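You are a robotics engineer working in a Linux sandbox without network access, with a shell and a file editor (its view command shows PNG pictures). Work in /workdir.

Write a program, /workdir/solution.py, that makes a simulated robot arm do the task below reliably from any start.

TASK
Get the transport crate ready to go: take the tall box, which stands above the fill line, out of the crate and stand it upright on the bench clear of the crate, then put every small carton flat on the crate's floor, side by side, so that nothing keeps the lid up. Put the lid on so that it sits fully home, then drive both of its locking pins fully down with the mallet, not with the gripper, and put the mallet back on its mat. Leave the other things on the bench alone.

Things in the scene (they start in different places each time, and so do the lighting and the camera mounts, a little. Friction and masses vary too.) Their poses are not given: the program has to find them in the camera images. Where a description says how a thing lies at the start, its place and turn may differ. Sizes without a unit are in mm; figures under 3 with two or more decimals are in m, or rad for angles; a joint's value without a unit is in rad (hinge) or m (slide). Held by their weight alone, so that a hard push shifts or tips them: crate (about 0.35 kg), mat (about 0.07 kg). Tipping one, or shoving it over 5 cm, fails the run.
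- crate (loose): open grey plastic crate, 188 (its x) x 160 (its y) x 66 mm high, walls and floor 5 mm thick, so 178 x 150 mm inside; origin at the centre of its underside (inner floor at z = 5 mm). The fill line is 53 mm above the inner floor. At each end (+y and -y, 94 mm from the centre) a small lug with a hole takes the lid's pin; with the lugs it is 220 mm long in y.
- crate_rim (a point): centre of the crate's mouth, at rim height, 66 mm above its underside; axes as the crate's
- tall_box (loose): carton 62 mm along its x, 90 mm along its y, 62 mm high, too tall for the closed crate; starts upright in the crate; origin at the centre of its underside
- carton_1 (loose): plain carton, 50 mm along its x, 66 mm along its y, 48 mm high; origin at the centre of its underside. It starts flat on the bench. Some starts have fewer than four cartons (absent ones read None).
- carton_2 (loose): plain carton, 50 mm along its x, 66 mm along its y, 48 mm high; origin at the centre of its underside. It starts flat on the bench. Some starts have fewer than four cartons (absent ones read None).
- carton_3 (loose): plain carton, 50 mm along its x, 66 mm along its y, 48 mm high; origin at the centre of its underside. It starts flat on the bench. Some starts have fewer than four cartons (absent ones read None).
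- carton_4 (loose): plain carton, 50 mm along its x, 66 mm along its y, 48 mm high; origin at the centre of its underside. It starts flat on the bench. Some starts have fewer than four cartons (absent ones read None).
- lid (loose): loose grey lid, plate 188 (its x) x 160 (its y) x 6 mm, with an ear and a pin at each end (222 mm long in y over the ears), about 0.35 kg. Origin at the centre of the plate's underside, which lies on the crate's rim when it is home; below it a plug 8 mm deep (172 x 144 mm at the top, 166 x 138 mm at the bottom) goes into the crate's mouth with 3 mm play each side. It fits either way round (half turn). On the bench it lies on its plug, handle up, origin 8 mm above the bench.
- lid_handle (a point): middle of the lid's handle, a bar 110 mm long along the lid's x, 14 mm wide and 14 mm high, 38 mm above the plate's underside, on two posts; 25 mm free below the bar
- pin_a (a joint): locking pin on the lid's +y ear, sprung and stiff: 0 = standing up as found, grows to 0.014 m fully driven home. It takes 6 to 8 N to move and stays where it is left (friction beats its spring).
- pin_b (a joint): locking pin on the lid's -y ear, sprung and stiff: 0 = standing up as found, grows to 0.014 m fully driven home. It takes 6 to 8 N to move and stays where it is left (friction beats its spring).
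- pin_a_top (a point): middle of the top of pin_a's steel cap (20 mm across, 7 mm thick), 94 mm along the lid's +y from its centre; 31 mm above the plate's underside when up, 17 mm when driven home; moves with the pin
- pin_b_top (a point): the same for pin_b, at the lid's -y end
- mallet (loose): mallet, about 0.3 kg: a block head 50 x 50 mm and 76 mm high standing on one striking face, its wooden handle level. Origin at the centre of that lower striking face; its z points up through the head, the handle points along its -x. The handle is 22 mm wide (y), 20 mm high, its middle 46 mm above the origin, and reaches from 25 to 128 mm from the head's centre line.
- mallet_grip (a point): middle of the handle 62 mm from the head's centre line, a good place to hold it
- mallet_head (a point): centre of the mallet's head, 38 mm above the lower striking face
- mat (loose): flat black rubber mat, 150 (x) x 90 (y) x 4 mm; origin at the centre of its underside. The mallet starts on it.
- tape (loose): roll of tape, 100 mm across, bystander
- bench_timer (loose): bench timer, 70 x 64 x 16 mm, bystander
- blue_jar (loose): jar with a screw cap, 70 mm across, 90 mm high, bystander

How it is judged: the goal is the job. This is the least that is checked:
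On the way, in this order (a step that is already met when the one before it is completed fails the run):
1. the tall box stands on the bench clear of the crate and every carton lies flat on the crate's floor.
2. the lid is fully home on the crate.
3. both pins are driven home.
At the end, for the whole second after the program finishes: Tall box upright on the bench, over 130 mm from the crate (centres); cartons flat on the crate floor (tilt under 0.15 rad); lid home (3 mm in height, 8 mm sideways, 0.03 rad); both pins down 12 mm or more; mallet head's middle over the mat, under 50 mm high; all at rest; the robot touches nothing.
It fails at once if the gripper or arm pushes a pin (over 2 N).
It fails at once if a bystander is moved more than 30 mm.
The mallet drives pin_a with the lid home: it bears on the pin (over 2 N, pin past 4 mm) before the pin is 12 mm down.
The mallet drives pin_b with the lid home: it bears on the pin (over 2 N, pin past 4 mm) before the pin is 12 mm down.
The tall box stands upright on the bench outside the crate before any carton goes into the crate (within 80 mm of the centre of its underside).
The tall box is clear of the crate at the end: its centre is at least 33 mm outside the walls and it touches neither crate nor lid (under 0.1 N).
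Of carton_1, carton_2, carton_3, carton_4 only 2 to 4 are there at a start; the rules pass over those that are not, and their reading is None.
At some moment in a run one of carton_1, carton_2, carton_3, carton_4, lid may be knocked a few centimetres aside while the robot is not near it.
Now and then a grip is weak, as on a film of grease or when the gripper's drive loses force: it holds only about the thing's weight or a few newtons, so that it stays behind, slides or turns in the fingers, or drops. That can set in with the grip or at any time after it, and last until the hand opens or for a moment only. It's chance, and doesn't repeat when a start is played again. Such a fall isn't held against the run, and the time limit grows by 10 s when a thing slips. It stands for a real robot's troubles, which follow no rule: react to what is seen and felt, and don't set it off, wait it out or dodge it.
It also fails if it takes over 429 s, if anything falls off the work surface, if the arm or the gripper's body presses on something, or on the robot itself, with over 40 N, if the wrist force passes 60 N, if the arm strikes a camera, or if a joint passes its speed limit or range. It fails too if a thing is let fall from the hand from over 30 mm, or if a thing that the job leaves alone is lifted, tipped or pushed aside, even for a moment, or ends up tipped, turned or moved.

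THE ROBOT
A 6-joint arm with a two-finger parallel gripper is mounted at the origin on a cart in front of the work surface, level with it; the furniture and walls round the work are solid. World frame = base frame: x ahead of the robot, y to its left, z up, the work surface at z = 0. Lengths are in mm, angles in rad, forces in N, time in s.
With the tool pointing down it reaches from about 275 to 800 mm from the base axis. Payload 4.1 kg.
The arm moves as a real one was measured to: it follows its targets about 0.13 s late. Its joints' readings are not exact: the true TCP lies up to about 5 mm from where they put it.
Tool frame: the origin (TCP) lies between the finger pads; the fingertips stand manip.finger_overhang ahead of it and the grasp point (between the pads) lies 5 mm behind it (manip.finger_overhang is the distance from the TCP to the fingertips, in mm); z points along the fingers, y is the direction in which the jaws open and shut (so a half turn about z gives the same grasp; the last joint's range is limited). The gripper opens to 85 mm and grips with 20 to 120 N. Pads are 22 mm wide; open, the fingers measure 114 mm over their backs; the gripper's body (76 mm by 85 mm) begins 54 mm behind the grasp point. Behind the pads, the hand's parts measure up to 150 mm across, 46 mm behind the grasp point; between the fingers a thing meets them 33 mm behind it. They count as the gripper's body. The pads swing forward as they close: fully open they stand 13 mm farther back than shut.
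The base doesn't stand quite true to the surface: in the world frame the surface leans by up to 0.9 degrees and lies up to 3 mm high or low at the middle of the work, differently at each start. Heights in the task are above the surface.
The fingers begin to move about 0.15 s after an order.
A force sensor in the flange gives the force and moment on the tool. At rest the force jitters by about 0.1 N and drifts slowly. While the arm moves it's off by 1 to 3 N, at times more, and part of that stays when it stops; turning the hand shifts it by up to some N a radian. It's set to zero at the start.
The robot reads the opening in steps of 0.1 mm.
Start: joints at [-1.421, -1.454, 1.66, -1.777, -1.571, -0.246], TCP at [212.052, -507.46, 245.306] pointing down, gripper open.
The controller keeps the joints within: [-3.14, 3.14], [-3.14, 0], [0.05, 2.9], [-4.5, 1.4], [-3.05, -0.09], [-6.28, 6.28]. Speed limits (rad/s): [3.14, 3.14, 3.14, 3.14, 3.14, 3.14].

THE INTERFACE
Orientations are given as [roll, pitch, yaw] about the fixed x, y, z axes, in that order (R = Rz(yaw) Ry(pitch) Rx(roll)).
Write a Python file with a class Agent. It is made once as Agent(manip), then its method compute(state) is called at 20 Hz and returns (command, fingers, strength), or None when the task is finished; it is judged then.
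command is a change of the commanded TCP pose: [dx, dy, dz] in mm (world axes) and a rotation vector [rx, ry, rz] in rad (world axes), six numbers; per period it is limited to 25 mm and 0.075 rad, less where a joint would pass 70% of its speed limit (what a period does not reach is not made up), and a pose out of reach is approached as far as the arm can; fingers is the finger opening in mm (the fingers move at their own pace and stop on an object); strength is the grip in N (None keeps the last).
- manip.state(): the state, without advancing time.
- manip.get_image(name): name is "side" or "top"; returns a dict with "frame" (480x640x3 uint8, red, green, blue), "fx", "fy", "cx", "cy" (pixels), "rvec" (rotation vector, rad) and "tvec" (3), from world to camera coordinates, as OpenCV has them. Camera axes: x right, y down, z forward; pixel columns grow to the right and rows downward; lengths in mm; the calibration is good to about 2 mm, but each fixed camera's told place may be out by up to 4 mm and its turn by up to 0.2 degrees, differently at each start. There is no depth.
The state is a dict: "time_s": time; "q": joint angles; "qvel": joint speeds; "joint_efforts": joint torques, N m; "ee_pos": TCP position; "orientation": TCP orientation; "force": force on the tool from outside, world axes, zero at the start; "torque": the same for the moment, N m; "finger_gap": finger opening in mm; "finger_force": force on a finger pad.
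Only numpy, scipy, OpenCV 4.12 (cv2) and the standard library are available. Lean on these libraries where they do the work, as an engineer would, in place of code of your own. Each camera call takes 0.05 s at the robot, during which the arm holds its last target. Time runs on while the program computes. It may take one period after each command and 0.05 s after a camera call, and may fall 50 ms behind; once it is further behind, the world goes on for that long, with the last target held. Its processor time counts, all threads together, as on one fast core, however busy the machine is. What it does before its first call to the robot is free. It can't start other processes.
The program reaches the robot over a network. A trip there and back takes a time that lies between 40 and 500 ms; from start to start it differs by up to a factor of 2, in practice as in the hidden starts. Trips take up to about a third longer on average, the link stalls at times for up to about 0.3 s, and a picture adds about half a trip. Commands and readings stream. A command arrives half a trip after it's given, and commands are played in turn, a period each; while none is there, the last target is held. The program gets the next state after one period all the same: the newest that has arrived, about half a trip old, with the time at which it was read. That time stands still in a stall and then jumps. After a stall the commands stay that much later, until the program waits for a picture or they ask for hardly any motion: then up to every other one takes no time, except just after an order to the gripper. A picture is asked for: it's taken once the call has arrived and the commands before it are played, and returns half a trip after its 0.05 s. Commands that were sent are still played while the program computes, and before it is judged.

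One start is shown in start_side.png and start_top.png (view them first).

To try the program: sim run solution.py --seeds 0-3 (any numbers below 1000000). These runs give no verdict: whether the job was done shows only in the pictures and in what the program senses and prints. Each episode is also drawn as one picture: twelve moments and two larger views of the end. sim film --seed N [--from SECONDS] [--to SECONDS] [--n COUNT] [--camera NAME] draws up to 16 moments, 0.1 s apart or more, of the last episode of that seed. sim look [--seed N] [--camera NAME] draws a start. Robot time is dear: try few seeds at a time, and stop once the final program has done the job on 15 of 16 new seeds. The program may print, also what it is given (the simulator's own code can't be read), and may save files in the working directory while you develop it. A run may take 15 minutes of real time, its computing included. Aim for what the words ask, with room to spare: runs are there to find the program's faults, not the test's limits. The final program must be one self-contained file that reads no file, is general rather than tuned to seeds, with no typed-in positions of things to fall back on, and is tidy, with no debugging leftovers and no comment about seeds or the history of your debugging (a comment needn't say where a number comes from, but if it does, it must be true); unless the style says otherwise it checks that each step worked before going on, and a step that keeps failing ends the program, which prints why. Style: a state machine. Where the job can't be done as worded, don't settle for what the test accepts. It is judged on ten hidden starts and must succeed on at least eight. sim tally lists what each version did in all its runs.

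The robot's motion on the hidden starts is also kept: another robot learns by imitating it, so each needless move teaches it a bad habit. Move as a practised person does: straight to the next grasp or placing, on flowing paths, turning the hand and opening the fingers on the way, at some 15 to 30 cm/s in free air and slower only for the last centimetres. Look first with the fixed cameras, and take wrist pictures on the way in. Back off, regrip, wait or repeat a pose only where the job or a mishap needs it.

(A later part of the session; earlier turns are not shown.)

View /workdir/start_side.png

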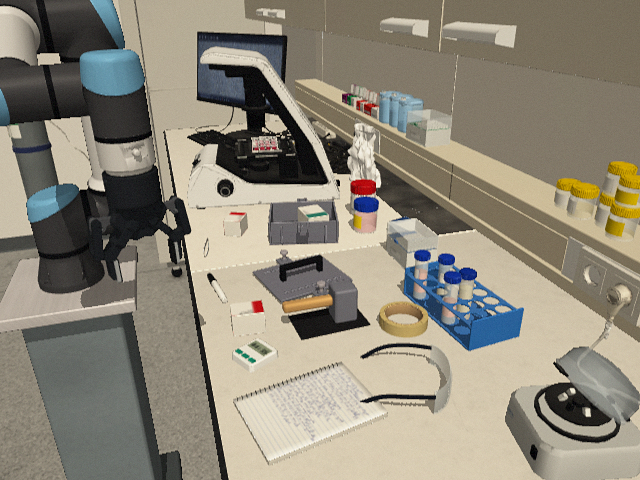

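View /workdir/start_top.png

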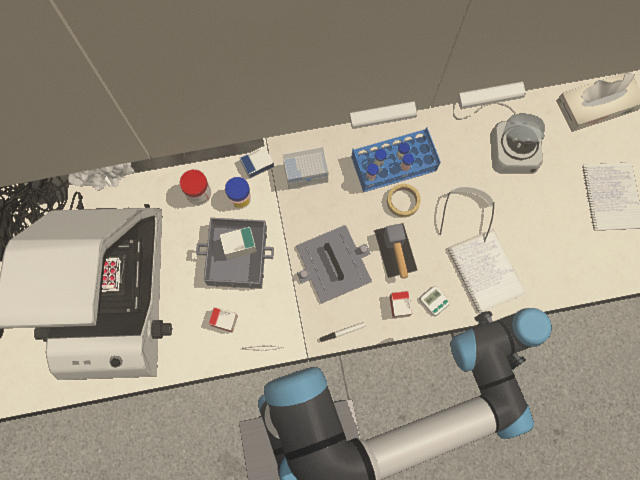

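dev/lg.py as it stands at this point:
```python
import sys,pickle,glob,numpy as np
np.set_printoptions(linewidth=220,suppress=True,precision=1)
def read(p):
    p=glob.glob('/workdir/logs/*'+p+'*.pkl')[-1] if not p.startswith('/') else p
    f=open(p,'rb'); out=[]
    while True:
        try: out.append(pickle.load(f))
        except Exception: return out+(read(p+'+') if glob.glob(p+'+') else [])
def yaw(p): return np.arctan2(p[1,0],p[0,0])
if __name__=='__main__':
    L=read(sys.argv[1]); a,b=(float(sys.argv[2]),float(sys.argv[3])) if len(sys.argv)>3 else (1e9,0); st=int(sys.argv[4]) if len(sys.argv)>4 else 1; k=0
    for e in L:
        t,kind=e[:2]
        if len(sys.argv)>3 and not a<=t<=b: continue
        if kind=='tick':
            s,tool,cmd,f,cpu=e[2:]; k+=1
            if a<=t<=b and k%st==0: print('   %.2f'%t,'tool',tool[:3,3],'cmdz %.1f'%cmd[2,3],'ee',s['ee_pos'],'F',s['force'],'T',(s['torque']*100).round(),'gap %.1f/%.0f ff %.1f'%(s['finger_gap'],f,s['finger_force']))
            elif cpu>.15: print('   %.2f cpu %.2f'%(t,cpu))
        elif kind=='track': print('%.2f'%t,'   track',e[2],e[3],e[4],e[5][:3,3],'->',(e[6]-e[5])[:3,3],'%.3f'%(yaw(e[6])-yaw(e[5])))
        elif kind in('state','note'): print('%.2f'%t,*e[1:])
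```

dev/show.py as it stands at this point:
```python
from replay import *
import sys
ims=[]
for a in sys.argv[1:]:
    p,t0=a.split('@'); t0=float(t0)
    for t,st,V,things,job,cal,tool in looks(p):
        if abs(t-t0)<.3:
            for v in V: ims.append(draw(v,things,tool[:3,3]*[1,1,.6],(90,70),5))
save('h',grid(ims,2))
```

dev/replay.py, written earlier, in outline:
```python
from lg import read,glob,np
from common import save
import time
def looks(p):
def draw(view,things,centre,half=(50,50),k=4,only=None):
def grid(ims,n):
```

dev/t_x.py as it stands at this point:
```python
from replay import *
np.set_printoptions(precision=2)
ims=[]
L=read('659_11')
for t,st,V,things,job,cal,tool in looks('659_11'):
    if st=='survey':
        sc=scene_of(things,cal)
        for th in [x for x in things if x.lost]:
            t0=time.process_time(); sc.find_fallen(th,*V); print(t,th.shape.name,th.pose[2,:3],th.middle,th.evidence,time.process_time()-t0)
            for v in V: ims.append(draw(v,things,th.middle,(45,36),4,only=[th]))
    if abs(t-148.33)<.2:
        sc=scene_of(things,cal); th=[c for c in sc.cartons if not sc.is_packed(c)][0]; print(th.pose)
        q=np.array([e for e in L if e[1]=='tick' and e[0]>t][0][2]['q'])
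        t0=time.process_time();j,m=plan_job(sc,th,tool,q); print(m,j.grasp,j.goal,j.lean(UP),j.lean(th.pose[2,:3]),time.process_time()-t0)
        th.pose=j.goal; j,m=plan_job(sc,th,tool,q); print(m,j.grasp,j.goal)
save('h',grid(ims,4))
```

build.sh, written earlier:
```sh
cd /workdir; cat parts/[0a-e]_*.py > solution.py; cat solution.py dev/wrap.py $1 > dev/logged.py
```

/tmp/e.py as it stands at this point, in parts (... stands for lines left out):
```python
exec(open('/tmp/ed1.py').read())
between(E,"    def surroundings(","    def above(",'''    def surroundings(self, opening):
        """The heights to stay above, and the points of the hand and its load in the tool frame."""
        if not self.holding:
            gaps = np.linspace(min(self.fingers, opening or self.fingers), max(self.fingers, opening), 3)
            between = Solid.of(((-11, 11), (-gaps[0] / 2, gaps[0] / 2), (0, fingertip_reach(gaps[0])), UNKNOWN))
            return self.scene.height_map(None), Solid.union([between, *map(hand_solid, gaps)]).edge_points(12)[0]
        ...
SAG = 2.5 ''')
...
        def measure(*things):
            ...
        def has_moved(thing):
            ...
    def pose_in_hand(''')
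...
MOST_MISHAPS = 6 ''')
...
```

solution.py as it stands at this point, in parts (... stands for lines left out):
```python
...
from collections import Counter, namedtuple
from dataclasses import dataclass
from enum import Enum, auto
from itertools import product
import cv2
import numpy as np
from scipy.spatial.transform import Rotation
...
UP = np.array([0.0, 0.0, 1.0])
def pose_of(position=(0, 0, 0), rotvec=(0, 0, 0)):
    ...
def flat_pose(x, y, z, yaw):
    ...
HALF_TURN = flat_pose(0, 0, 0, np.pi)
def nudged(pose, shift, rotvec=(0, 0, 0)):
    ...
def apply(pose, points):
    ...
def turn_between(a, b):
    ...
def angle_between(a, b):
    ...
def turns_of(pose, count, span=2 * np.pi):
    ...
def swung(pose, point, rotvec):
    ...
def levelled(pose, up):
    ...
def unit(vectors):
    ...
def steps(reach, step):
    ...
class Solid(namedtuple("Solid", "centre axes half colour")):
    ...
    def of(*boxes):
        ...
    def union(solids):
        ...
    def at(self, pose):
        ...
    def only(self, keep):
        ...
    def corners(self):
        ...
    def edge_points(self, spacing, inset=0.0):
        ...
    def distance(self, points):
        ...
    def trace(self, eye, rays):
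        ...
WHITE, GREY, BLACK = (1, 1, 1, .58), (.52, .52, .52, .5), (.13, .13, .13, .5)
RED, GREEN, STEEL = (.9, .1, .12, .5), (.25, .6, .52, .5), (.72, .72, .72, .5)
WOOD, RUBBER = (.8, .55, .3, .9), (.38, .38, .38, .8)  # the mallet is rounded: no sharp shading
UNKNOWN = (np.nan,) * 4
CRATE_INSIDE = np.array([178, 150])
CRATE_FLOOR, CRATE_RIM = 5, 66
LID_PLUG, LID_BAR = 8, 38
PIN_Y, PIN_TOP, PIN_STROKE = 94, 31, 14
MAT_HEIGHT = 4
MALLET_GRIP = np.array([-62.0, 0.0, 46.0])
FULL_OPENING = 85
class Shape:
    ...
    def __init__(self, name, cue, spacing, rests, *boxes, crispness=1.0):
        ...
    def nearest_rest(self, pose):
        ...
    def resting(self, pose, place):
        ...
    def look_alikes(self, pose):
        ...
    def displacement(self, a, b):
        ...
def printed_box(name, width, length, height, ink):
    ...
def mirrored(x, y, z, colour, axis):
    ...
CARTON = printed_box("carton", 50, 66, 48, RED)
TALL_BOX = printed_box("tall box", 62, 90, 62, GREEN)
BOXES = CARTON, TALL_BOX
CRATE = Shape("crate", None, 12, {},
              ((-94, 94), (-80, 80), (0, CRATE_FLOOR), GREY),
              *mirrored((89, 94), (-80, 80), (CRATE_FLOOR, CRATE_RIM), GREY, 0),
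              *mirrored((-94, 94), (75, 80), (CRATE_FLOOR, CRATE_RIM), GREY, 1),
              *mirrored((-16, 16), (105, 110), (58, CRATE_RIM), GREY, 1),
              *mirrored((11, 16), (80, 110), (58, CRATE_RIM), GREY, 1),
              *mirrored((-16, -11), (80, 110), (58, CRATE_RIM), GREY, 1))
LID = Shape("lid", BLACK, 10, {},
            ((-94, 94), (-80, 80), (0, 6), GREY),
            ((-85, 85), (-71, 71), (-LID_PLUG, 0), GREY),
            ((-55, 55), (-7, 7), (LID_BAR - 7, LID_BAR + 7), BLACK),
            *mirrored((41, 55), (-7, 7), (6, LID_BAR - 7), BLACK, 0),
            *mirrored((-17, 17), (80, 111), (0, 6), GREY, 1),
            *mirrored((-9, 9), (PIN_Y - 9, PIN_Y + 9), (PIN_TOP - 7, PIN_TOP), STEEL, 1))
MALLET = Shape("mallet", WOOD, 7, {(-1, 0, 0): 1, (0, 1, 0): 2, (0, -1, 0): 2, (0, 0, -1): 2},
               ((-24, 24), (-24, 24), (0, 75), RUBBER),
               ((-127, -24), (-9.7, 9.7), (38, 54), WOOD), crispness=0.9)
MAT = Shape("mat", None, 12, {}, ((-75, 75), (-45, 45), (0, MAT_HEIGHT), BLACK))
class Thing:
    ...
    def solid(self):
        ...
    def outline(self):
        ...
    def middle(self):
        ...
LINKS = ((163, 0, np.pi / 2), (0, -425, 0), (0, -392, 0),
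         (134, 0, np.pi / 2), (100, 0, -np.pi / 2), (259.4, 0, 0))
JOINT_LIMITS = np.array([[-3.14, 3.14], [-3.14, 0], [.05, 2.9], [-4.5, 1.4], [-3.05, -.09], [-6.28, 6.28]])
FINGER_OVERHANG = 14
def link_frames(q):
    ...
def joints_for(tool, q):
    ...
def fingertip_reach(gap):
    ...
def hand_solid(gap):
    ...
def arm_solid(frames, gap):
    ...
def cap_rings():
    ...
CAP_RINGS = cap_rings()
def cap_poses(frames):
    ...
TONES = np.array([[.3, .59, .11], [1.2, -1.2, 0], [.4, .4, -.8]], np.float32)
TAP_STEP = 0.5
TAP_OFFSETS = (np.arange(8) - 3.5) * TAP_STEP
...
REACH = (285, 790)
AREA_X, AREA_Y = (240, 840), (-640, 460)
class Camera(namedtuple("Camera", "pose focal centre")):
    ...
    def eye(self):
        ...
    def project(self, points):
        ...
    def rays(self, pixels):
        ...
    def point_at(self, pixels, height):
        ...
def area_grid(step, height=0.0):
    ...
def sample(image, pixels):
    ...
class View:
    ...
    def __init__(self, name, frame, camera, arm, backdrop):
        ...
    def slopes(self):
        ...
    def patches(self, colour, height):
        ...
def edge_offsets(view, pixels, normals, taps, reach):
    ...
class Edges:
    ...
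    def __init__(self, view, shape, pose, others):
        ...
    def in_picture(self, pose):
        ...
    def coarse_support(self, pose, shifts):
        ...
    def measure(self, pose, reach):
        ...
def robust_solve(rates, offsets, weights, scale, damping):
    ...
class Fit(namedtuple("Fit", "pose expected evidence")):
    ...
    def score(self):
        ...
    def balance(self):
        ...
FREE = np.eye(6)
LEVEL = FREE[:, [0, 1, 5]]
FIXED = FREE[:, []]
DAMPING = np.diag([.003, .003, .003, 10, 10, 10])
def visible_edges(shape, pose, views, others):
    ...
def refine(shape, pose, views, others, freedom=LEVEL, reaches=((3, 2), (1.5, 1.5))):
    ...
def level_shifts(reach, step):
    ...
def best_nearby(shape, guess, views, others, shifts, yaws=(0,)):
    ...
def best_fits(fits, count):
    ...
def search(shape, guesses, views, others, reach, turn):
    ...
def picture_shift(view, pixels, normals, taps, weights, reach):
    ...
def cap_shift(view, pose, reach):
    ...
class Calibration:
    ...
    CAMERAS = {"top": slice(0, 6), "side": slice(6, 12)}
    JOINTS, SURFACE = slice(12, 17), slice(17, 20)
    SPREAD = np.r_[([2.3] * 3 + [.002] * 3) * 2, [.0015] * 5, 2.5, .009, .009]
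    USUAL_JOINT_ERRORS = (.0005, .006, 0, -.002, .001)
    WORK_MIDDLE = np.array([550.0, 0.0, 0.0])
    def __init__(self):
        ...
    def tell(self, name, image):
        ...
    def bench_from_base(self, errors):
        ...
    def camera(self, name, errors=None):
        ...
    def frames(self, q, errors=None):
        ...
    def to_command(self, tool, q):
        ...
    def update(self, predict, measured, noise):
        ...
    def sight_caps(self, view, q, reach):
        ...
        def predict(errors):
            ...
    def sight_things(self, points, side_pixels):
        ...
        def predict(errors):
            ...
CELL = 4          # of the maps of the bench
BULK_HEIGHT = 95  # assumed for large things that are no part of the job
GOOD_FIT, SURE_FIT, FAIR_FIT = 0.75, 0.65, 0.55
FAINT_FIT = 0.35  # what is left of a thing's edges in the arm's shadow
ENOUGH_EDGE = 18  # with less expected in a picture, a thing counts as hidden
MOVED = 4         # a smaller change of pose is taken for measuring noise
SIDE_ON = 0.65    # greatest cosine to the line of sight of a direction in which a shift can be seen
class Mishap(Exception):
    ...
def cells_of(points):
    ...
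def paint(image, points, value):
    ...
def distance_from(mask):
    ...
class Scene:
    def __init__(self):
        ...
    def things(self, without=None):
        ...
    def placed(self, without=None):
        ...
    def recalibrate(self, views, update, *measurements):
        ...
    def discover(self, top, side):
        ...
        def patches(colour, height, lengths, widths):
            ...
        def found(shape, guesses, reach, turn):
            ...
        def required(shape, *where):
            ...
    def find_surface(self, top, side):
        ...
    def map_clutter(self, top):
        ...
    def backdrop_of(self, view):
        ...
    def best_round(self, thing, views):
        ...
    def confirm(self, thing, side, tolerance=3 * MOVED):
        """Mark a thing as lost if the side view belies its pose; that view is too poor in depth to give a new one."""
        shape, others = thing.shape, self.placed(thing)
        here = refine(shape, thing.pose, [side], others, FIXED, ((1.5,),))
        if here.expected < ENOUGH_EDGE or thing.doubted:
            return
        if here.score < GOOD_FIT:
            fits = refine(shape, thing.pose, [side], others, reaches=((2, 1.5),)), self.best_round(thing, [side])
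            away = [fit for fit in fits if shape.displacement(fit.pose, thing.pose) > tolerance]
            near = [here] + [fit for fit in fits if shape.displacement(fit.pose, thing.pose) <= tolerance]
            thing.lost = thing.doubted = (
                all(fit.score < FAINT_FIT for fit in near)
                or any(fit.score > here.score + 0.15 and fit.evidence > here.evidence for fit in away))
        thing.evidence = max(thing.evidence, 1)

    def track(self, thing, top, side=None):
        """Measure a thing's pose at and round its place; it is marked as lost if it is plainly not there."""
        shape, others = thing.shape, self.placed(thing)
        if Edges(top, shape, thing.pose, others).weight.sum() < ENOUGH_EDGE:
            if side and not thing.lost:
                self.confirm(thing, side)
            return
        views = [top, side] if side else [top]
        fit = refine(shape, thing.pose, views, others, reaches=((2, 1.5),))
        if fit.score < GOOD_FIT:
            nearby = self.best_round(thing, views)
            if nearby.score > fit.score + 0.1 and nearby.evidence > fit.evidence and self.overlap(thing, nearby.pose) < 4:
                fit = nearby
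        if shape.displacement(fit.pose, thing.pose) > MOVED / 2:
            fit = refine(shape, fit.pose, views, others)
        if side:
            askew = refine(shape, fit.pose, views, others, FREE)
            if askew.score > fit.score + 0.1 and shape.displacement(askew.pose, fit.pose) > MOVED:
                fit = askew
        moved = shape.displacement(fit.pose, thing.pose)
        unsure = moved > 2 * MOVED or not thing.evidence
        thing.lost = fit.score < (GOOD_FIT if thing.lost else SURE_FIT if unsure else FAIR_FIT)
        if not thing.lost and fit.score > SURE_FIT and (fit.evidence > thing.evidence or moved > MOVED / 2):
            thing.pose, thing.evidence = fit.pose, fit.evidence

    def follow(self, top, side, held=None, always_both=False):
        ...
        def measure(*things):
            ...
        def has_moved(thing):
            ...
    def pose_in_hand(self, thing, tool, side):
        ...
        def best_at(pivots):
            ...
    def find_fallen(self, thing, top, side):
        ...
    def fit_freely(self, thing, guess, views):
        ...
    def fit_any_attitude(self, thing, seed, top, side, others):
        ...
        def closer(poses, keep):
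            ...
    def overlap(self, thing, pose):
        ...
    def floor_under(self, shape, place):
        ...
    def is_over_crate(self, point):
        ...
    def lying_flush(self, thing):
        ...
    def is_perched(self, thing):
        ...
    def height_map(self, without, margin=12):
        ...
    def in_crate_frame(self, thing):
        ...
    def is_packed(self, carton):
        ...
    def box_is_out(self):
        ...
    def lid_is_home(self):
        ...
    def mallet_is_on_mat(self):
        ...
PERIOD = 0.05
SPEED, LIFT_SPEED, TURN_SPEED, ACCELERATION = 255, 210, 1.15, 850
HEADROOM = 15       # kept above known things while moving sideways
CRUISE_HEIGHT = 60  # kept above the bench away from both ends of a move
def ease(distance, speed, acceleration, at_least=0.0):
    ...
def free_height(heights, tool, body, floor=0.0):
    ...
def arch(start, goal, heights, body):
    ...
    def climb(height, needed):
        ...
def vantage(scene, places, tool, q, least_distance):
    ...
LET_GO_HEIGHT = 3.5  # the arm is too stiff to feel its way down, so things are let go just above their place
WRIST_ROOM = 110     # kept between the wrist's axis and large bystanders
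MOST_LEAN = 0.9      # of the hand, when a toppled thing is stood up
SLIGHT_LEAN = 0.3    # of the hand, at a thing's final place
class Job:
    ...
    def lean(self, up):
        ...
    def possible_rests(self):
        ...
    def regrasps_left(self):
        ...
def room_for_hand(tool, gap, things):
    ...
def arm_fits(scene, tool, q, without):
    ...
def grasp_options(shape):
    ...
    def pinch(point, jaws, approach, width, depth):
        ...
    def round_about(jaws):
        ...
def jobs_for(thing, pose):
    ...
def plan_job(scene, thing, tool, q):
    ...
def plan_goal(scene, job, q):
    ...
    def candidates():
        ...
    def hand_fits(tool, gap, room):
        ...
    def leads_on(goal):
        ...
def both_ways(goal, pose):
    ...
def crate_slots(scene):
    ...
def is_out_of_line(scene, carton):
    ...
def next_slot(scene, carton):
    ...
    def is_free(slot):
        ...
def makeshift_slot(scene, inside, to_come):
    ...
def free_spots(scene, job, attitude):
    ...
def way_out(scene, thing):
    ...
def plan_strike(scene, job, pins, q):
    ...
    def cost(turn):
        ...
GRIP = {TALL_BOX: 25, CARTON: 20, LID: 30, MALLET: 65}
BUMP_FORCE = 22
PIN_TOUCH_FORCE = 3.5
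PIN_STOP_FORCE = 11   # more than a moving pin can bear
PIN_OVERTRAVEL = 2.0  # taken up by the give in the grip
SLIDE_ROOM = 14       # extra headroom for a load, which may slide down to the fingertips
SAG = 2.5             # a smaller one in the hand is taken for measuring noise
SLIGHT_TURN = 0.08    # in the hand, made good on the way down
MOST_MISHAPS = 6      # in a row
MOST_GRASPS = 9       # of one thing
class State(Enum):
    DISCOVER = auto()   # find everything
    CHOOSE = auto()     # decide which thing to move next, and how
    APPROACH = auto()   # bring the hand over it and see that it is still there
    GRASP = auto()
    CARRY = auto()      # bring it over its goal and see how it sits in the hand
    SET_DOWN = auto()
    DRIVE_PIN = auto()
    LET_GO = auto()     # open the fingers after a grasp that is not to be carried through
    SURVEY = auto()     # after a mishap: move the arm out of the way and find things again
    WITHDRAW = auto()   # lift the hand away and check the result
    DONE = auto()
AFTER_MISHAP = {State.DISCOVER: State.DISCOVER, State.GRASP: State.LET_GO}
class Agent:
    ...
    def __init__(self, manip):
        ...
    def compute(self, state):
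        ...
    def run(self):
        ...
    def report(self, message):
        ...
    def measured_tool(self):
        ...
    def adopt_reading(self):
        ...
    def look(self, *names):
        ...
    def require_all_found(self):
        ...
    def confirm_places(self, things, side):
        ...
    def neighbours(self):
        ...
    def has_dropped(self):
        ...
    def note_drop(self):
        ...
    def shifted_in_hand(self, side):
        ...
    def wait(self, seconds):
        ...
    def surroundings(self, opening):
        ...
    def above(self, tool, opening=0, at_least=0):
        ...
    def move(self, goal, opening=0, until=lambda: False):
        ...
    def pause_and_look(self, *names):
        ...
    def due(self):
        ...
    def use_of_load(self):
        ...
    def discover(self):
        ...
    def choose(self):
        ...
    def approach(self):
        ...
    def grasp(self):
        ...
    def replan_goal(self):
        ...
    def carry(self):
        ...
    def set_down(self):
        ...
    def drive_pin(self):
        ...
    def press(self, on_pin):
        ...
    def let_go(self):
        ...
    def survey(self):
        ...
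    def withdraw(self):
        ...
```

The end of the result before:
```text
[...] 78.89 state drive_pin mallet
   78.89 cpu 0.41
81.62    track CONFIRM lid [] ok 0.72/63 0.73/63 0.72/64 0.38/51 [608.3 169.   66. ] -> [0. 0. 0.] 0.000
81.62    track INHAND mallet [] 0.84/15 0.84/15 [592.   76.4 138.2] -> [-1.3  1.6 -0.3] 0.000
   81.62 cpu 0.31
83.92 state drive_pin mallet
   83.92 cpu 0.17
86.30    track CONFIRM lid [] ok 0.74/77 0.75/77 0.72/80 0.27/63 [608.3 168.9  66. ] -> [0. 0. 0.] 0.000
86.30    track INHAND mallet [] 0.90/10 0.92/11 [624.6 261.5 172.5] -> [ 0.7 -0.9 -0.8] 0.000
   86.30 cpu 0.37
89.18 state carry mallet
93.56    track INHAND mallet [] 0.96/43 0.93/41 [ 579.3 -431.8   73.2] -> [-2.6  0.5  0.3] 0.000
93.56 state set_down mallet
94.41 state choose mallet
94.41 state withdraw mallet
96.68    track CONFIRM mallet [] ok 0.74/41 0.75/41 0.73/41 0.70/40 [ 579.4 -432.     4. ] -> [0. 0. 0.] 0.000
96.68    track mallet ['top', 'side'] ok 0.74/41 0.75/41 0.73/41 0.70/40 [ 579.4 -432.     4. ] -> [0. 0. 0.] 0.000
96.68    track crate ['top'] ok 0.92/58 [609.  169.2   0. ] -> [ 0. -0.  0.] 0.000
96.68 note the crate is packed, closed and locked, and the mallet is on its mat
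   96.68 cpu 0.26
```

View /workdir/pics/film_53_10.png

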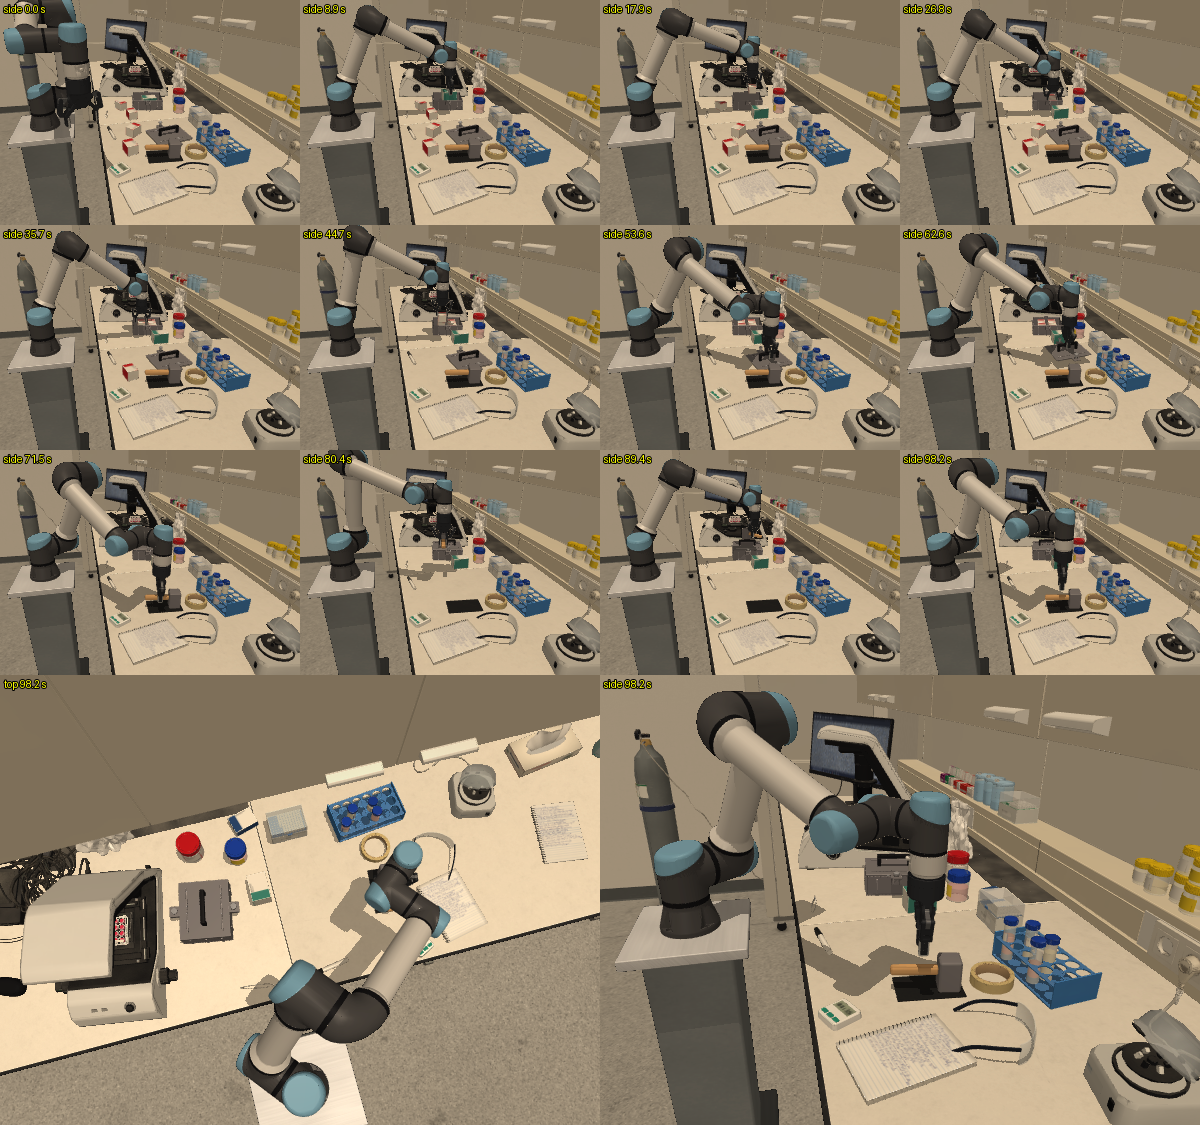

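```bash
cd /workdir; cat > /tmp/e.py <<'E'
exec(open('/tmp/ed1.py').read())
between(C,"        if here.score < GOOD_FIT:\n            fits","    def track(",'''        near, away = [here], []
        if here.score < SURE_FIT:
            for fit in refine(shape, thing.pose, [side], others, reaches=((2, 1.5),)), self.best_round(thing, [side]):
                (away if shape.displacement(fit.pose, thing.pose) > tolerance else near).append(fit)
        if any(fit.score > here.score + 0.15 and fit.evidence > max(here.evidence, ENOUGH_EDGE / 2) for fit in away):
            thing.lost = thing.doubted = True
        elif any(fit.score > FAINT_FIT for fit in near):
            thing.evidence = max(thing.evidence, 1)
        elif not self.is_over_crate(thing.middle):  # in there the hand's shadow can hide it
            thing.lost = thing.doubted = True

''')
E
python /tmp/e.py; sh build.sh; python -m pyflakes solution.py; time sim run dev/logged.py --seeds 11,14-18
```

```text
seed 11: ran (62.48 s, 2.43 s of it while the program computed)
  peaks (forces smoothed over 0.04 s; joint_speed as a share of its limit): {'wrist_N': 11.92, 'joint_speed': 0.33}
  printed:
    log /workdir/logs/1799223675_243.pkl
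    27.3 s, APPROACH: the lid is not where it was
    61.0 s, the crate is packed, closed and locked, and the mallet is on its mat
seed 14: ran (85.39 s, 2.55 s of it while the program computed)
  peaks (forces smoothed over 0.04 s; joint_speed as a share of its limit): {'wrist_N': 12.52, 'joint_speed': 0.47}
  printed:
    log /workdir/logs/1799223675_611.pkl
    47.3 s, CARRY: the lid slipped out of the fingers
    69.1 s, the mallet has shifted in the fingers
    83.8 s, the crate is packed, closed and locked, and the mallet is on its mat
seed 15: ran (60.13 s, 0.99 s of it while the program computed)
  peaks (forces smoothed over 0.04 s; joint_speed as a share of its limit): {'wrist_N': 11.56, 'joint_speed': 0.29}
  printed:
    log /workdir/logs/1799223675_184.pkl
    58.6 s, the crate is packed, closed and locked, and the mallet is on its mat
seed 16: ran (66.18 s, 1.11 s of it while the program computed)
  peaks (forces smoothed over 0.04 s; joint_speed as a share of its limit): {'wrist_N': 13.29, 'joint_speed': 0.5}
  printed:
    log /workdir/logs/1799223676_51.pkl
    64.7 s, the crate is packed, closed and locked, and the mallet is on its mat
seed 17: ran (81.35 s, 2.61 s of it while the program computed)
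  peaks (forces smoothed over 0.04 s; joint_speed as a share of its limit): {'wrist_N': 5.23, 'joint_speed': 0.52}
  printed:
    log /workdir/logs/1799223855_868.pkl
    16.4 s, GRASP: the grip on the carton is weak
    34.2 s, GRASP: the grip on the carton is weak
    43.2 s, GRASP: the grip on the carton is weak
    52.4 s, GRASP: the grip on the carton is weak
    61.5 s, GRASP: the grip on the carton is weak
    70.5 s, GRASP: the grip on the carton is weak
    79.6 s, giving up in GRASP: the grip on the carton is weak
seed 18: ran (74.73 s, 1.51 s of it while the program computed)
  peaks (forces smoothed over 0.04 s; joint_speed as a share of its limit): {'wrist_N': 13.03, 'joint_speed': 0.42}
  printed:
    log /workdir/logs/1799223864_92.pkl
    73.2 s, the crate is packed, closed and locked, and the mallet is on its mat
seed 11 drawn, picture: /workdir/pics/film_59_11.png
seed 14 drawn, picture: /workdir/pics/film_59_14.png
seed 15 drawn, picture: /workdir/pics/film_59_15.png
seed 16 drawn, picture: /workdir/pics/film_59_16.png
seed 17 drawn, picture: /workdir/pics/film_59_17.png
seed 18 drawn, picture: /workdir/pics/film_59_18.png
6 run

real	6m13.371s
user	0m0.045s
sys	0m0.009s
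```

```bash
cd /workdir/dev; export OMP_NUM_THREADS=1 OPENBLAS_NUM_THREADS=1; python lg.py 855_868 | grep -v "track.*'top'.* ok.*0. 0. 0.\]" | cut -c1-170 | head -60; python lg.py 855_868 13.5 17.5 3 | cut -c1-170;  python lg.py 855_868 31.5 35.5 3 | cut -c1-170; python show.py 855_868@13.3 855_868@14.6 855_868@19.3
```

View /workdir/pics/film_59_17.png

```text
0.00 state discover None
1.09 state choose None
1.09 state approach tall box
   1.09 cpu 1.91
5.64    track CONFIRM tall box [] ok 0.86/78 [555.9  33.8   5. ] -> [0. 0. 0.] 0.000
5.64 state grasp tall box
7.04    track mallet ['top'] ok 0.94/40 [ 589.2 -454.3    4. ] -> [-0.   0.5  0. ] 0.004
7.04 state carry tall box
9.82    track INHAND tall box [] 0.86/55 0.86/55 [440.1 200.   31.4] -> [ 0.  -0.   0.4] 0.000
9.82 state set_down tall box
10.72 state choose tall box
10.72 state approach carton
   10.72 cpu 0.30
13.48    track CONFIRM carton [] ok 0.67/64 [ 404.4 -108.8    0. ] -> [0. 0. 0.] 0.000
13.48 state grasp carton
16.43 note GRASP: the grip on the carton is weak
16.43 state let_go carton
17.02 state survey carton
   17.02 cpu 0.17
20.10    track crate ['top', 'side'] ok 0.89/230 0.89/225 [575.4  39.4   0. ] -> [0.  0.1 0. ] -0.000
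20.10    track tall box ['top', 'side'] ok 0.87/213 0.87/212 [439.8 200.2   0. ] -> [-0.3 -0.5  0. ] -0.005
20.10    track mat ['top', 'side'] ok 0.89/46 0.92/45 [ 550.5 -444.2    0. ] -> [-0.4  0.4  0. ] -0.000
20.10    track mallet ['top', 'side'] ok 0.92/77 0.93/77 [ 589.3 -453.8    4. ] -> [-0.7  0.5  0. ] -0.004
20.10    track carton ['top', 'side'] ok 0.79/205 0.80/206 [425.4  73.4   0. ] -> [0.1 0.  0. ] -0.003
20.10 state choose carton
20.10 state approach carton
   20.10 cpu 0.89
22.48    track CONFIRM carton [] ok 0.87/133 [ 409.9 -290.8    0. ] -> [0. 0. 0.] 0.000
22.48    track CONFIRM lid [] ok 0.78/92 [ 595.1 -215.4    8. ] -> [0. 0. 0.] 0.000
22.48 state grasp carton
23.98 state carry carton
27.10    track INHAND carton [] 0.86/66 0.87/64 [612.7  73.4  97. ] -> [ 0.  -0.   0.2] 0.000
27.10 state set_down carton
28.49 state choose carton
28.49 state approach carton
   28.49 cpu 0.29
31.21    track CONFIRM carton [] ok 0.65/66 [ 404.3 -108.6    0. ] -> [0. 0. 0.] 0.000
31.21 state grasp carton
34.23 note GRASP: the grip on the carton is weak
34.23 state let_go carton
34.82 state survey carton
37.88    track crate ['top', 'side'] ok 0.89/232 0.89/226 [575.5  39.7  -0. ] -> [-0.1 -0.   0. ] 0.000
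37.88    track mat ['top', 'side'] ok 0.89/47 0.91/47 [ 550.1 -443.7    0. ] -> [ 0.1 -0.   0. ] 0.000
37.88    track carton ['top', 'side'] ok 0.88/222 0.88/222 [612.8  73.5   5. ] -> [-0.4 -0.2  0. ] 0.002
37.88 state choose carton
37.88 state approach carton
   37.88 cpu 0.52
40.27    track CONFIRM carton [] ok 0.66/64 [ 404.2 -108.5    0. ] -> [0. 0. 0.] 0.000
40.27 state grasp carton
43.23 note GRASP: the grip on the carton is weak
43.23 state let_go carton
43.83 state survey carton
46.90    track tall box ['top', 'side'] ok 0.87/213 0.87/212 [439.5 200.1   0. ] -> [-0.  0.  0.] 0.000
46.90    track mat ['top', 'side'] ok 0.89/47 0.91/47 [ 550.1 -443.6    0. ] -> [-0.  0.  0.] 0.000
46.90    track carton ['top', 'side'] ok 0.05/222 0.88/219 0.87/210 0.88/219 0.88/220 [612.4  73.4   5. ] -> [-61.6   7.8   0. ] -0.001
46.90 state choose carton
46.90 state approach carton
   46.90 cpu 0.78
49.43    track CONFIRM carton [] ok 0.66/64 [ 404.2 -108.4    0. ] -> [0. 0. 0.] 0.000
49.43 state grasp carton
   13.64 tool [ 404.3 -108.8   65.1] cmdz 67.4 ee [ 404.  -109.7   71.3] F [-1.3 -0.4  0.4] T [ 0. -6. -1.] gap 80.0/80 ff 0.0
   13.79 tool [ 404.3 -108.8   54. ] cmdz 56.3 ee [ 404.  -109.7   71.3] F [-1.6 -0.7  0.3] T [ 1. -5. -1.] gap 80.0/80 ff 0.0
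   13.94 tool [ 404.4 -108.8   42.9] cmdz 45.3 ee [ 404.  -109.7   71.3] F [-1.4 -0.6  0.3] T [-0. -5. -1.] gap 80.0/80 ff 0.0
   14.08 tool [ 404.4 -108.8   39.1] cmdz 41.5 ee [ 404.1 -109.7   70.5] F [-1.1 -0.8  0.9] T [ 0. -5. -1.] gap 80.0/80 ff 0.0
   14.23 tool [ 404.4 -108.8   39. ] cmdz 41.4 ee [ 404.2 -109.7   64.7] F [-1.9 -0.6  0.7] T [ 0. -6. -2.] gap 80.0/0 ff 0.0
   15.03 tool [ 404.4 -108.8   39.1] cmdz 41.4 ee [ 404.2 -109.4   41.4] F [-1.3 -0.6  0.5] T [ 0. -5. -1.] gap 40.1/0 ff 0.0
   15.18 tool [ 404.4 -108.8   39.1] cmdz 41.4 ee [ 404.2 -109.4   41.4] F [-1.5 -0.5  0.9] T [-1. -5. -3.] gap 18.0/0 ff 0.0
   15.33 tool [ 404.4 -108.8   39.1] cmdz 41.4 ee [ 404.2 -109.4   41.4] F [-1.4 -0.5  0.5] T [ 0. -4. -1.] gap 0.0/0 ff 0.0
   15.49 tool [ 404.4 -108.8   39.1] cmdz 41.4 ee [ 404.2 -109.4   41.4] F [-1.4 -0.4  0.6] T [ 1. -5. -2.] gap 0.0/0 ff 0.0
   15.64 tool [ 404.4 -108.8   39.1] cmdz 41.4 ee [ 404.2 -109.4   41.4] F [-1.3 -0.4  0.6] T [-0. -4. -3.] gap 0.0/0 ff 0.0
   15.79 tool [ 404.4 -108.8   39.1] cmdz 41.4 ee [ 404.2 -109.4   41.4] F [-1.2 -0.5  0.4] T [ 1. -4. -2.] gap 0.0/0 ff 0.0
   15.94 tool [ 404.4 -108.8   39.1] cmdz 41.4 ee [ 404.2 -109.4   41.4] F [-1.2 -0.2  0.4] T [ 1. -4. -1.] gap 0.0/0 ff 0.0
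   16.09 tool [ 404.4 -108.8   39.1] cmdz 41.4 ee [ 404.2 -109.4   41.4] F [-1.3 -0.5  0.3] T [-0. -4. -3.] gap 0.0/0 ff 0.0
   16.24 tool [ 404.4 -108.8   39.1] cmdz 41.4 ee [ 404.2 -109.4   41.4] F [-1.1 -0.3  0.5] T [ 0. -3. -1.] gap 0.0/0 ff 0.0
   16.38 tool [ 404.4 -108.8   39.1] cmdz 41.4 ee [ 404.2 -109.4   41.4] F [-1.6 -0.4  0.3] T [-1. -4. -3.] gap 0.0/0 ff 0.0
16.43 note GRASP: the grip on the carton is weak
16.43 state let_go carton
   16.53 tool [ 404.4 -108.8   39.1] cmdz 41.4 ee [ 404.2 -109.4   41.4] F [-1.6 -0.5  0.3] T [-1. -5. -1.] gap 0.0/80 ff 0.0
   16.68 tool [ 404.4 -108.8   39.1] cmdz 41.4 ee [ 404.2 -109.4   41.4] F [-1.4 -0.3  0.5] T [-1. -5. -3.] gap 0.0/80 ff 0.0
   16.84 tool [ 404.4 -108.8   39.1] cmdz 41.4 ee [ 404.2 -109.4   41.4] F [-1.2 -0.6  0.6] T [ 0. -4. -3.] gap 0.0/80 ff 0.0
   16.98 tool [ 404.4 -108.8   39.1] cmdz 41.4 ee [ 404.2 -109.4   41.4] F [-1.3 -0.6  0.5] T [-1. -5. -2.] gap 0.0/80 ff 0.0
17.02 state survey carton
   17.02 cpu 0.17
   17.14 tool [ 404.4 -108.8   42.2] cmdz 44.6 ee [ 404.2 -109.4   41.4] F [-1.3 -0.9  0.4] T [ 1. -6. -2.] gap 19.6/80 ff 0.0
   17.29 tool [ 403.9 -109.4   60. ] cmdz 62.3 ee [ 404.2 -109.4   41.4] F [-1.4 -0.5  0.4] T [ 1. -4. -2.] gap 41.9/80 ff 0.0
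   17.43 tool [ 396.4 -117.2   89.3] cmdz 91.5 ee [ 404.2 -109.4   41.4] F [-1.  -0.4  0.1] T [-1. -5. -3.] gap 62.9/80 ff 0.0
   31.62 tool [ 404.3 -108.6   49.3] cmdz 51.5 ee [ 404.1 -109.5   74.7] F [-1.1 -0.7  0. ] T [ 2. -4. -1.] gap 80.0/80 ff 0.0
   31.77 tool [ 404.3 -108.6   40.6] cmdz 42.8 ee [ 404.1 -109.5   74.6] F [-0.9 -0.9  0.4] T [ 2. -4. -1.] gap 80.0/80 ff 0.0
   31.91 tool [ 404.3 -108.6   39. ] cmdz 41.2 ee [ 404.2 -109.5   71.8] F [-1.  -1.   0.8] T [ 1. -5. -1.] gap 80.0/80 ff 0.0
   32.71 tool [ 404.3 -108.7   39.1] cmdz 41.2 ee [ 404.3 -109.4   61.8] F [-1.2 -1.2  1. ] T [ 0. -4. -0.] gap 80.0/0 ff 0.0
   32.86 tool [ 404.3 -108.7   39.1] cmdz 41.2 ee [ 404.2 -109.2   41.2] F [-1.2 -1.   0.8] T [-0. -3. -0.] gap 32.2/0 ff 0.0
   33.02 tool [ 404.3 -108.7   39.1] cmdz 41.2 ee [ 404.2 -109.2   41.2] F [-1.4 -1.   0.5] T [-0. -5. -1.] gap 8.0/0 ff 0.0
   33.17 tool [ 404.3 -108.7   39.1] cmdz 41.2 ee [ 404.2 -109.2   41.2] F [-1.3 -1.2  0.5] T [ 0. -3. -2.] gap 0.0/0 ff 0.0
   33.33 tool [ 404.3 -108.7   39.1] cmdz 41.2 ee [ 404.2 -109.2   41.2] F [-1.1 -0.9  0.8] T [ 1. -4.  0.] gap 0.0/0 ff 0.0
   33.48 tool [ 404.3 -108.7   39.1] cmdz 41.2 ee [ 404.2 -109.2   41.2] F [-1.1 -0.7  0.4] T [-0. -3. -1.] gap 0.0/0 ff 0.0
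   33.62 tool [ 404.3 -108.7   39.1] cmdz 41.2 ee [ 404.2 -109.2   41.2] F [-1.3 -0.6  0.7] T [ 2. -5.  1.] gap 0.0/0 ff 0.0
   33.77 tool [ 404.3 -108.7   39.1] cmdz 41.2 ee [ 404.2 -109.2   41.2] F [-1.1 -1.2  0.5] T [ 0. -5. -2.] gap 0.0/0 ff 0.0
   33.92 tool [ 404.3 -108.7   39.1] cmdz 41.2 ee [ 404.2 -109.2   41.2] F [-1.3 -1.1  0.7] T [ 2. -5. -0.] gap 0.0/0 ff 0.0
   34.07 tool [ 404.3 -108.7   39.1] cmdz 41.2 ee [ 404.2 -109.1   41.2] F [-1.2 -1.   0.8] T [ 1. -4. -1.] gap 0.0/0 ff 0.0
34.23 note GRASP: the grip on the carton is weak
34.23 state let_go carton
   34.23 tool [ 404.3 -108.7   39.1] cmdz 41.2 ee [ 404.2 -109.2   41.2] F [-1.1 -0.9  0.7] T [-0. -5. -0.] gap 0.0/80 ff 0.0
   34.38 tool [ 404.3 -108.7   39.1] cmdz 41.2 ee [ 404.2 -109.2   41.2] F [-1.4 -0.9  0.7] T [ 2. -3.  1.] gap 0.0/80 ff 0.0
   34.52 tool [ 404.3 -108.7   39.1] cmdz 41.2 ee [ 404.2 -109.2   41.2] F [-1.4 -0.7  0.8] T [ 1. -3. -1.] gap 0.0/80 ff 0.0
   34.67 tool [ 404.3 -108.7   39.1] cmdz 41.2 ee [ 404.2 -109.2   41.2] F [-1.  -0.9  0.8] T [ 1. -4. -2.] gap 0.0/80 ff 0.0
34.82 state survey carton
   34.82 tool [ 404.3 -108.7   39.2] cmdz 41.3 ee [ 404.2 -109.2   41.2] F [-1.2 -1.   0.5] T [ 0. -3. -1.] gap 3.6/80 ff 0.0
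   34.97 tool [ 404.3 -108.7   46.2] cmdz 48.4 ee [ 404.2 -109.2   41.2] F [-1.  -0.7  0.5] T [ 2. -3.  1.] gap 25.8/80 ff 0.0
   35.12 tool [ 402.4 -110.6   69.2] cmdz 71.3 ee [ 404.2 -109.1   41.2] F [-1.3 -0.8  0.7] T [-0. -2. -0.] gap 49.4/80 ff 0.0
   35.27 tool [ 391.1 -122.4   99.4] cmdz 101.3 ee [ 404.2 -109.2   41.2] F [-1.3 -0.7  0.5] T [ 2. -2.  0.] gap 71.1/80 ff 0.0
   35.42 tool [ 369.1 -145.4  129.8] cmdz 131.3 ee [ 404.2 -109.1   42.3] F [-1.4 -0.7  0.2] T [-0. -4. -2.] gap 80.0/80 ff 0.0
```

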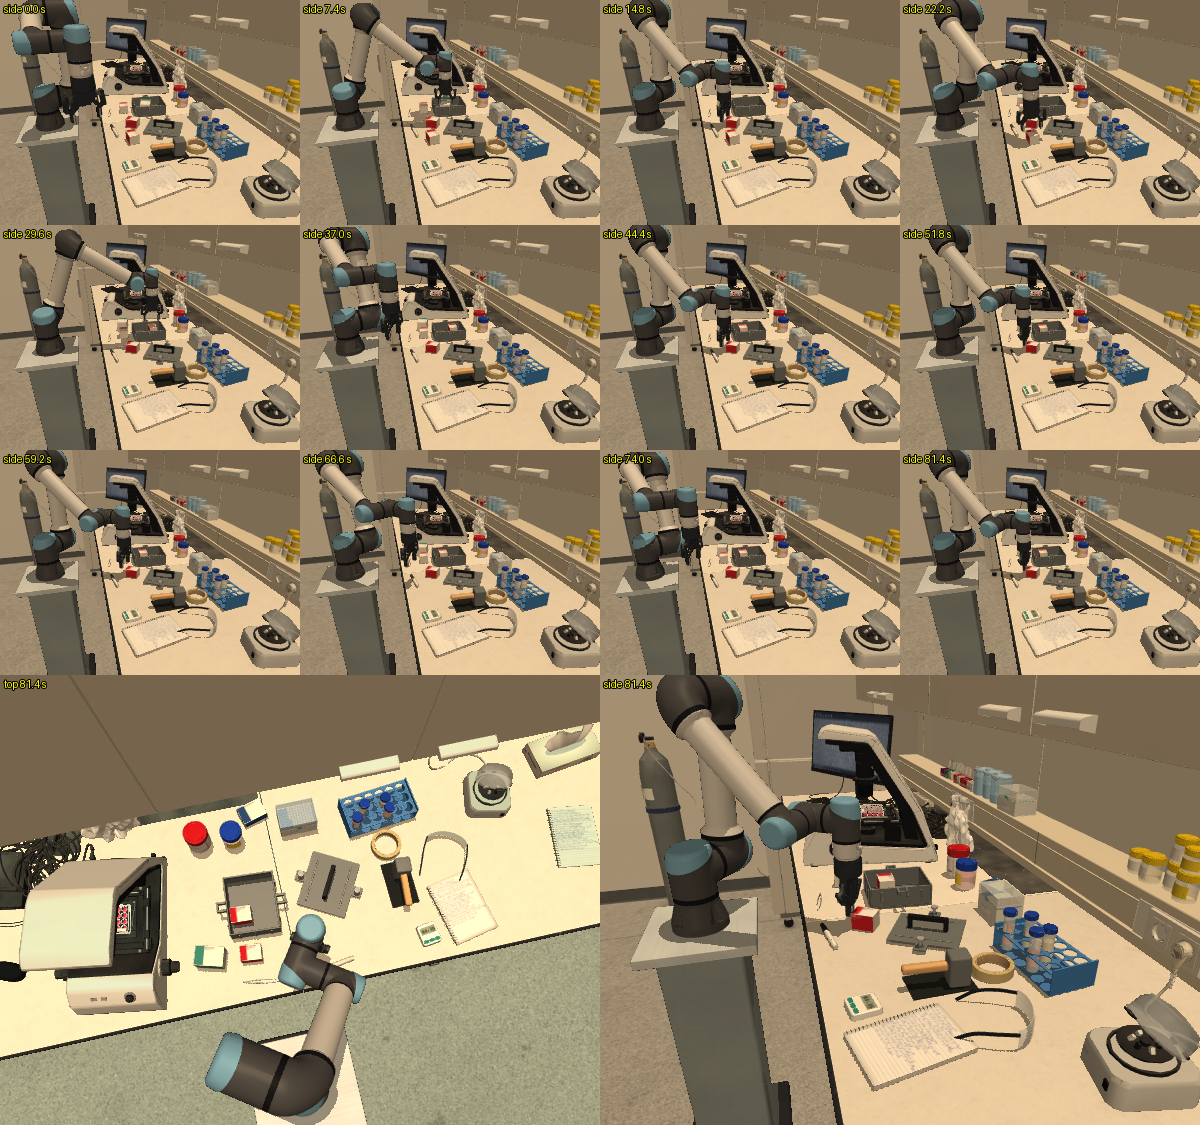

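```bash
cd /workdir/dev; export OMP_NUM_THREADS=1 OPENBLAS_NUM_THREADS=1; cat > t_x.py <<'E'
from replay import *
ims=[]
for t,st,V,things,job,cal,tool in looks('855_868'):
    if t<2 or abs(t-13.48)<.2 or abs(t-20.1)<.2:
        things=things or looks.sc0.things()
        c=min(things[5:],key=lambda c:np.linalg.norm(c.middle-[404,-108,24]))
        for v in V: ims.append(draw(v,things,c.middle,(42,32),7))
        print(t,[(x.middle.round(),round(x.evidence)) for x in things[5:]])
        if len(V)==2:
            for v in V: print(v.name,refine(CARTON,c.pose,[v],[x for x in things if x is not c])[1:])
            for p in V[0].patches(RED,48): print(p)
save('h',grid(ims,3))
E
python t_x.py
```

View /workdir/pics/h.png

```text
1.0917 [(array([425.,  72.,  24.]), 159), (array([ 404., -110.,   24.]), 94), (array([ 410., -292.,   24.]), 218)]
top (np.float64(62.199999812245345), np.float64(48.594399075375726))
side (np.float64(65.67999972462653), np.float64(43.14068502257205))
(array([822., 173.]), np.float64(1.5707963267948966), 76.0, 34.0)
(array([650., 454.]), np.float64(1.5707963267948966), 6.0, 6.0)
(array([647., 435.]), np.float64(1.5707963267948966), 8.0, 8.0)
(array([631., 457.]), np.float64(3.141592653589793), 8.0, 4.0)
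(array([627., 438.]), np.float64(1.5707963267948966), 10.0, 8.0)
(array([606., 441.]), np.float64(3.141592653589793), 10.0, 8.0)
(array([427. ,  94.9]), np.float64(3.017237678069088), 48.8851318359375, 20.853281021118164)
(array([ 422.1, -122.4]), np.float64(0.9827937939229935), 48.04011917114258, 22.523906707763672)
(array([ 407.2, -269.7]), np.float64(0.13255153621045318), 47.59648132324219, 21.295902252197266)
13.4833 [(array([426.,  73.,  24.]), 159), (array([ 404., -109.,   24.]), 94), (array([ 410., -291.,   24.]), 218)]
20.1 [(array([425.,  73.,  24.]), 159), (array([ 404., -109.,   24.]), 94), (array([ 410., -291.,   24.]), 218)]
top (np.float64(62.199999812245345), np.float64(48.53014863852232))
side (np.float64(65.67999972462653), np.float64(43.158834706985274))
(array([822., 174.]), np.float64(1.5707963267948966), 74.0, 34.0)
(array([648., 437.]), np.float64(3.141592653589793), 10.0, 8.0)
(array([630., 457.]), np.float64(3.141592653589793), 6.0, 4.0)
(array([626., 440.]), np.float64(1.5707963267948966), 10.0, 10.0)
(array([606., 443.]), np.float64(3.141592653589793), 10.0, 8.0)
(array([427.2,  96.7]), np.float64(3.017237678069088), 48.8851318359375, 21.101348876953125)
(array([ 422.8, -120.8]), np.float64(1.0040671247105464), 48.17129135131836, 21.63430404663086)
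(array([ 407.3, -268.2]), np.float64(0.14189706781824563), 47.53767776489258, 22.081832885742188)
```

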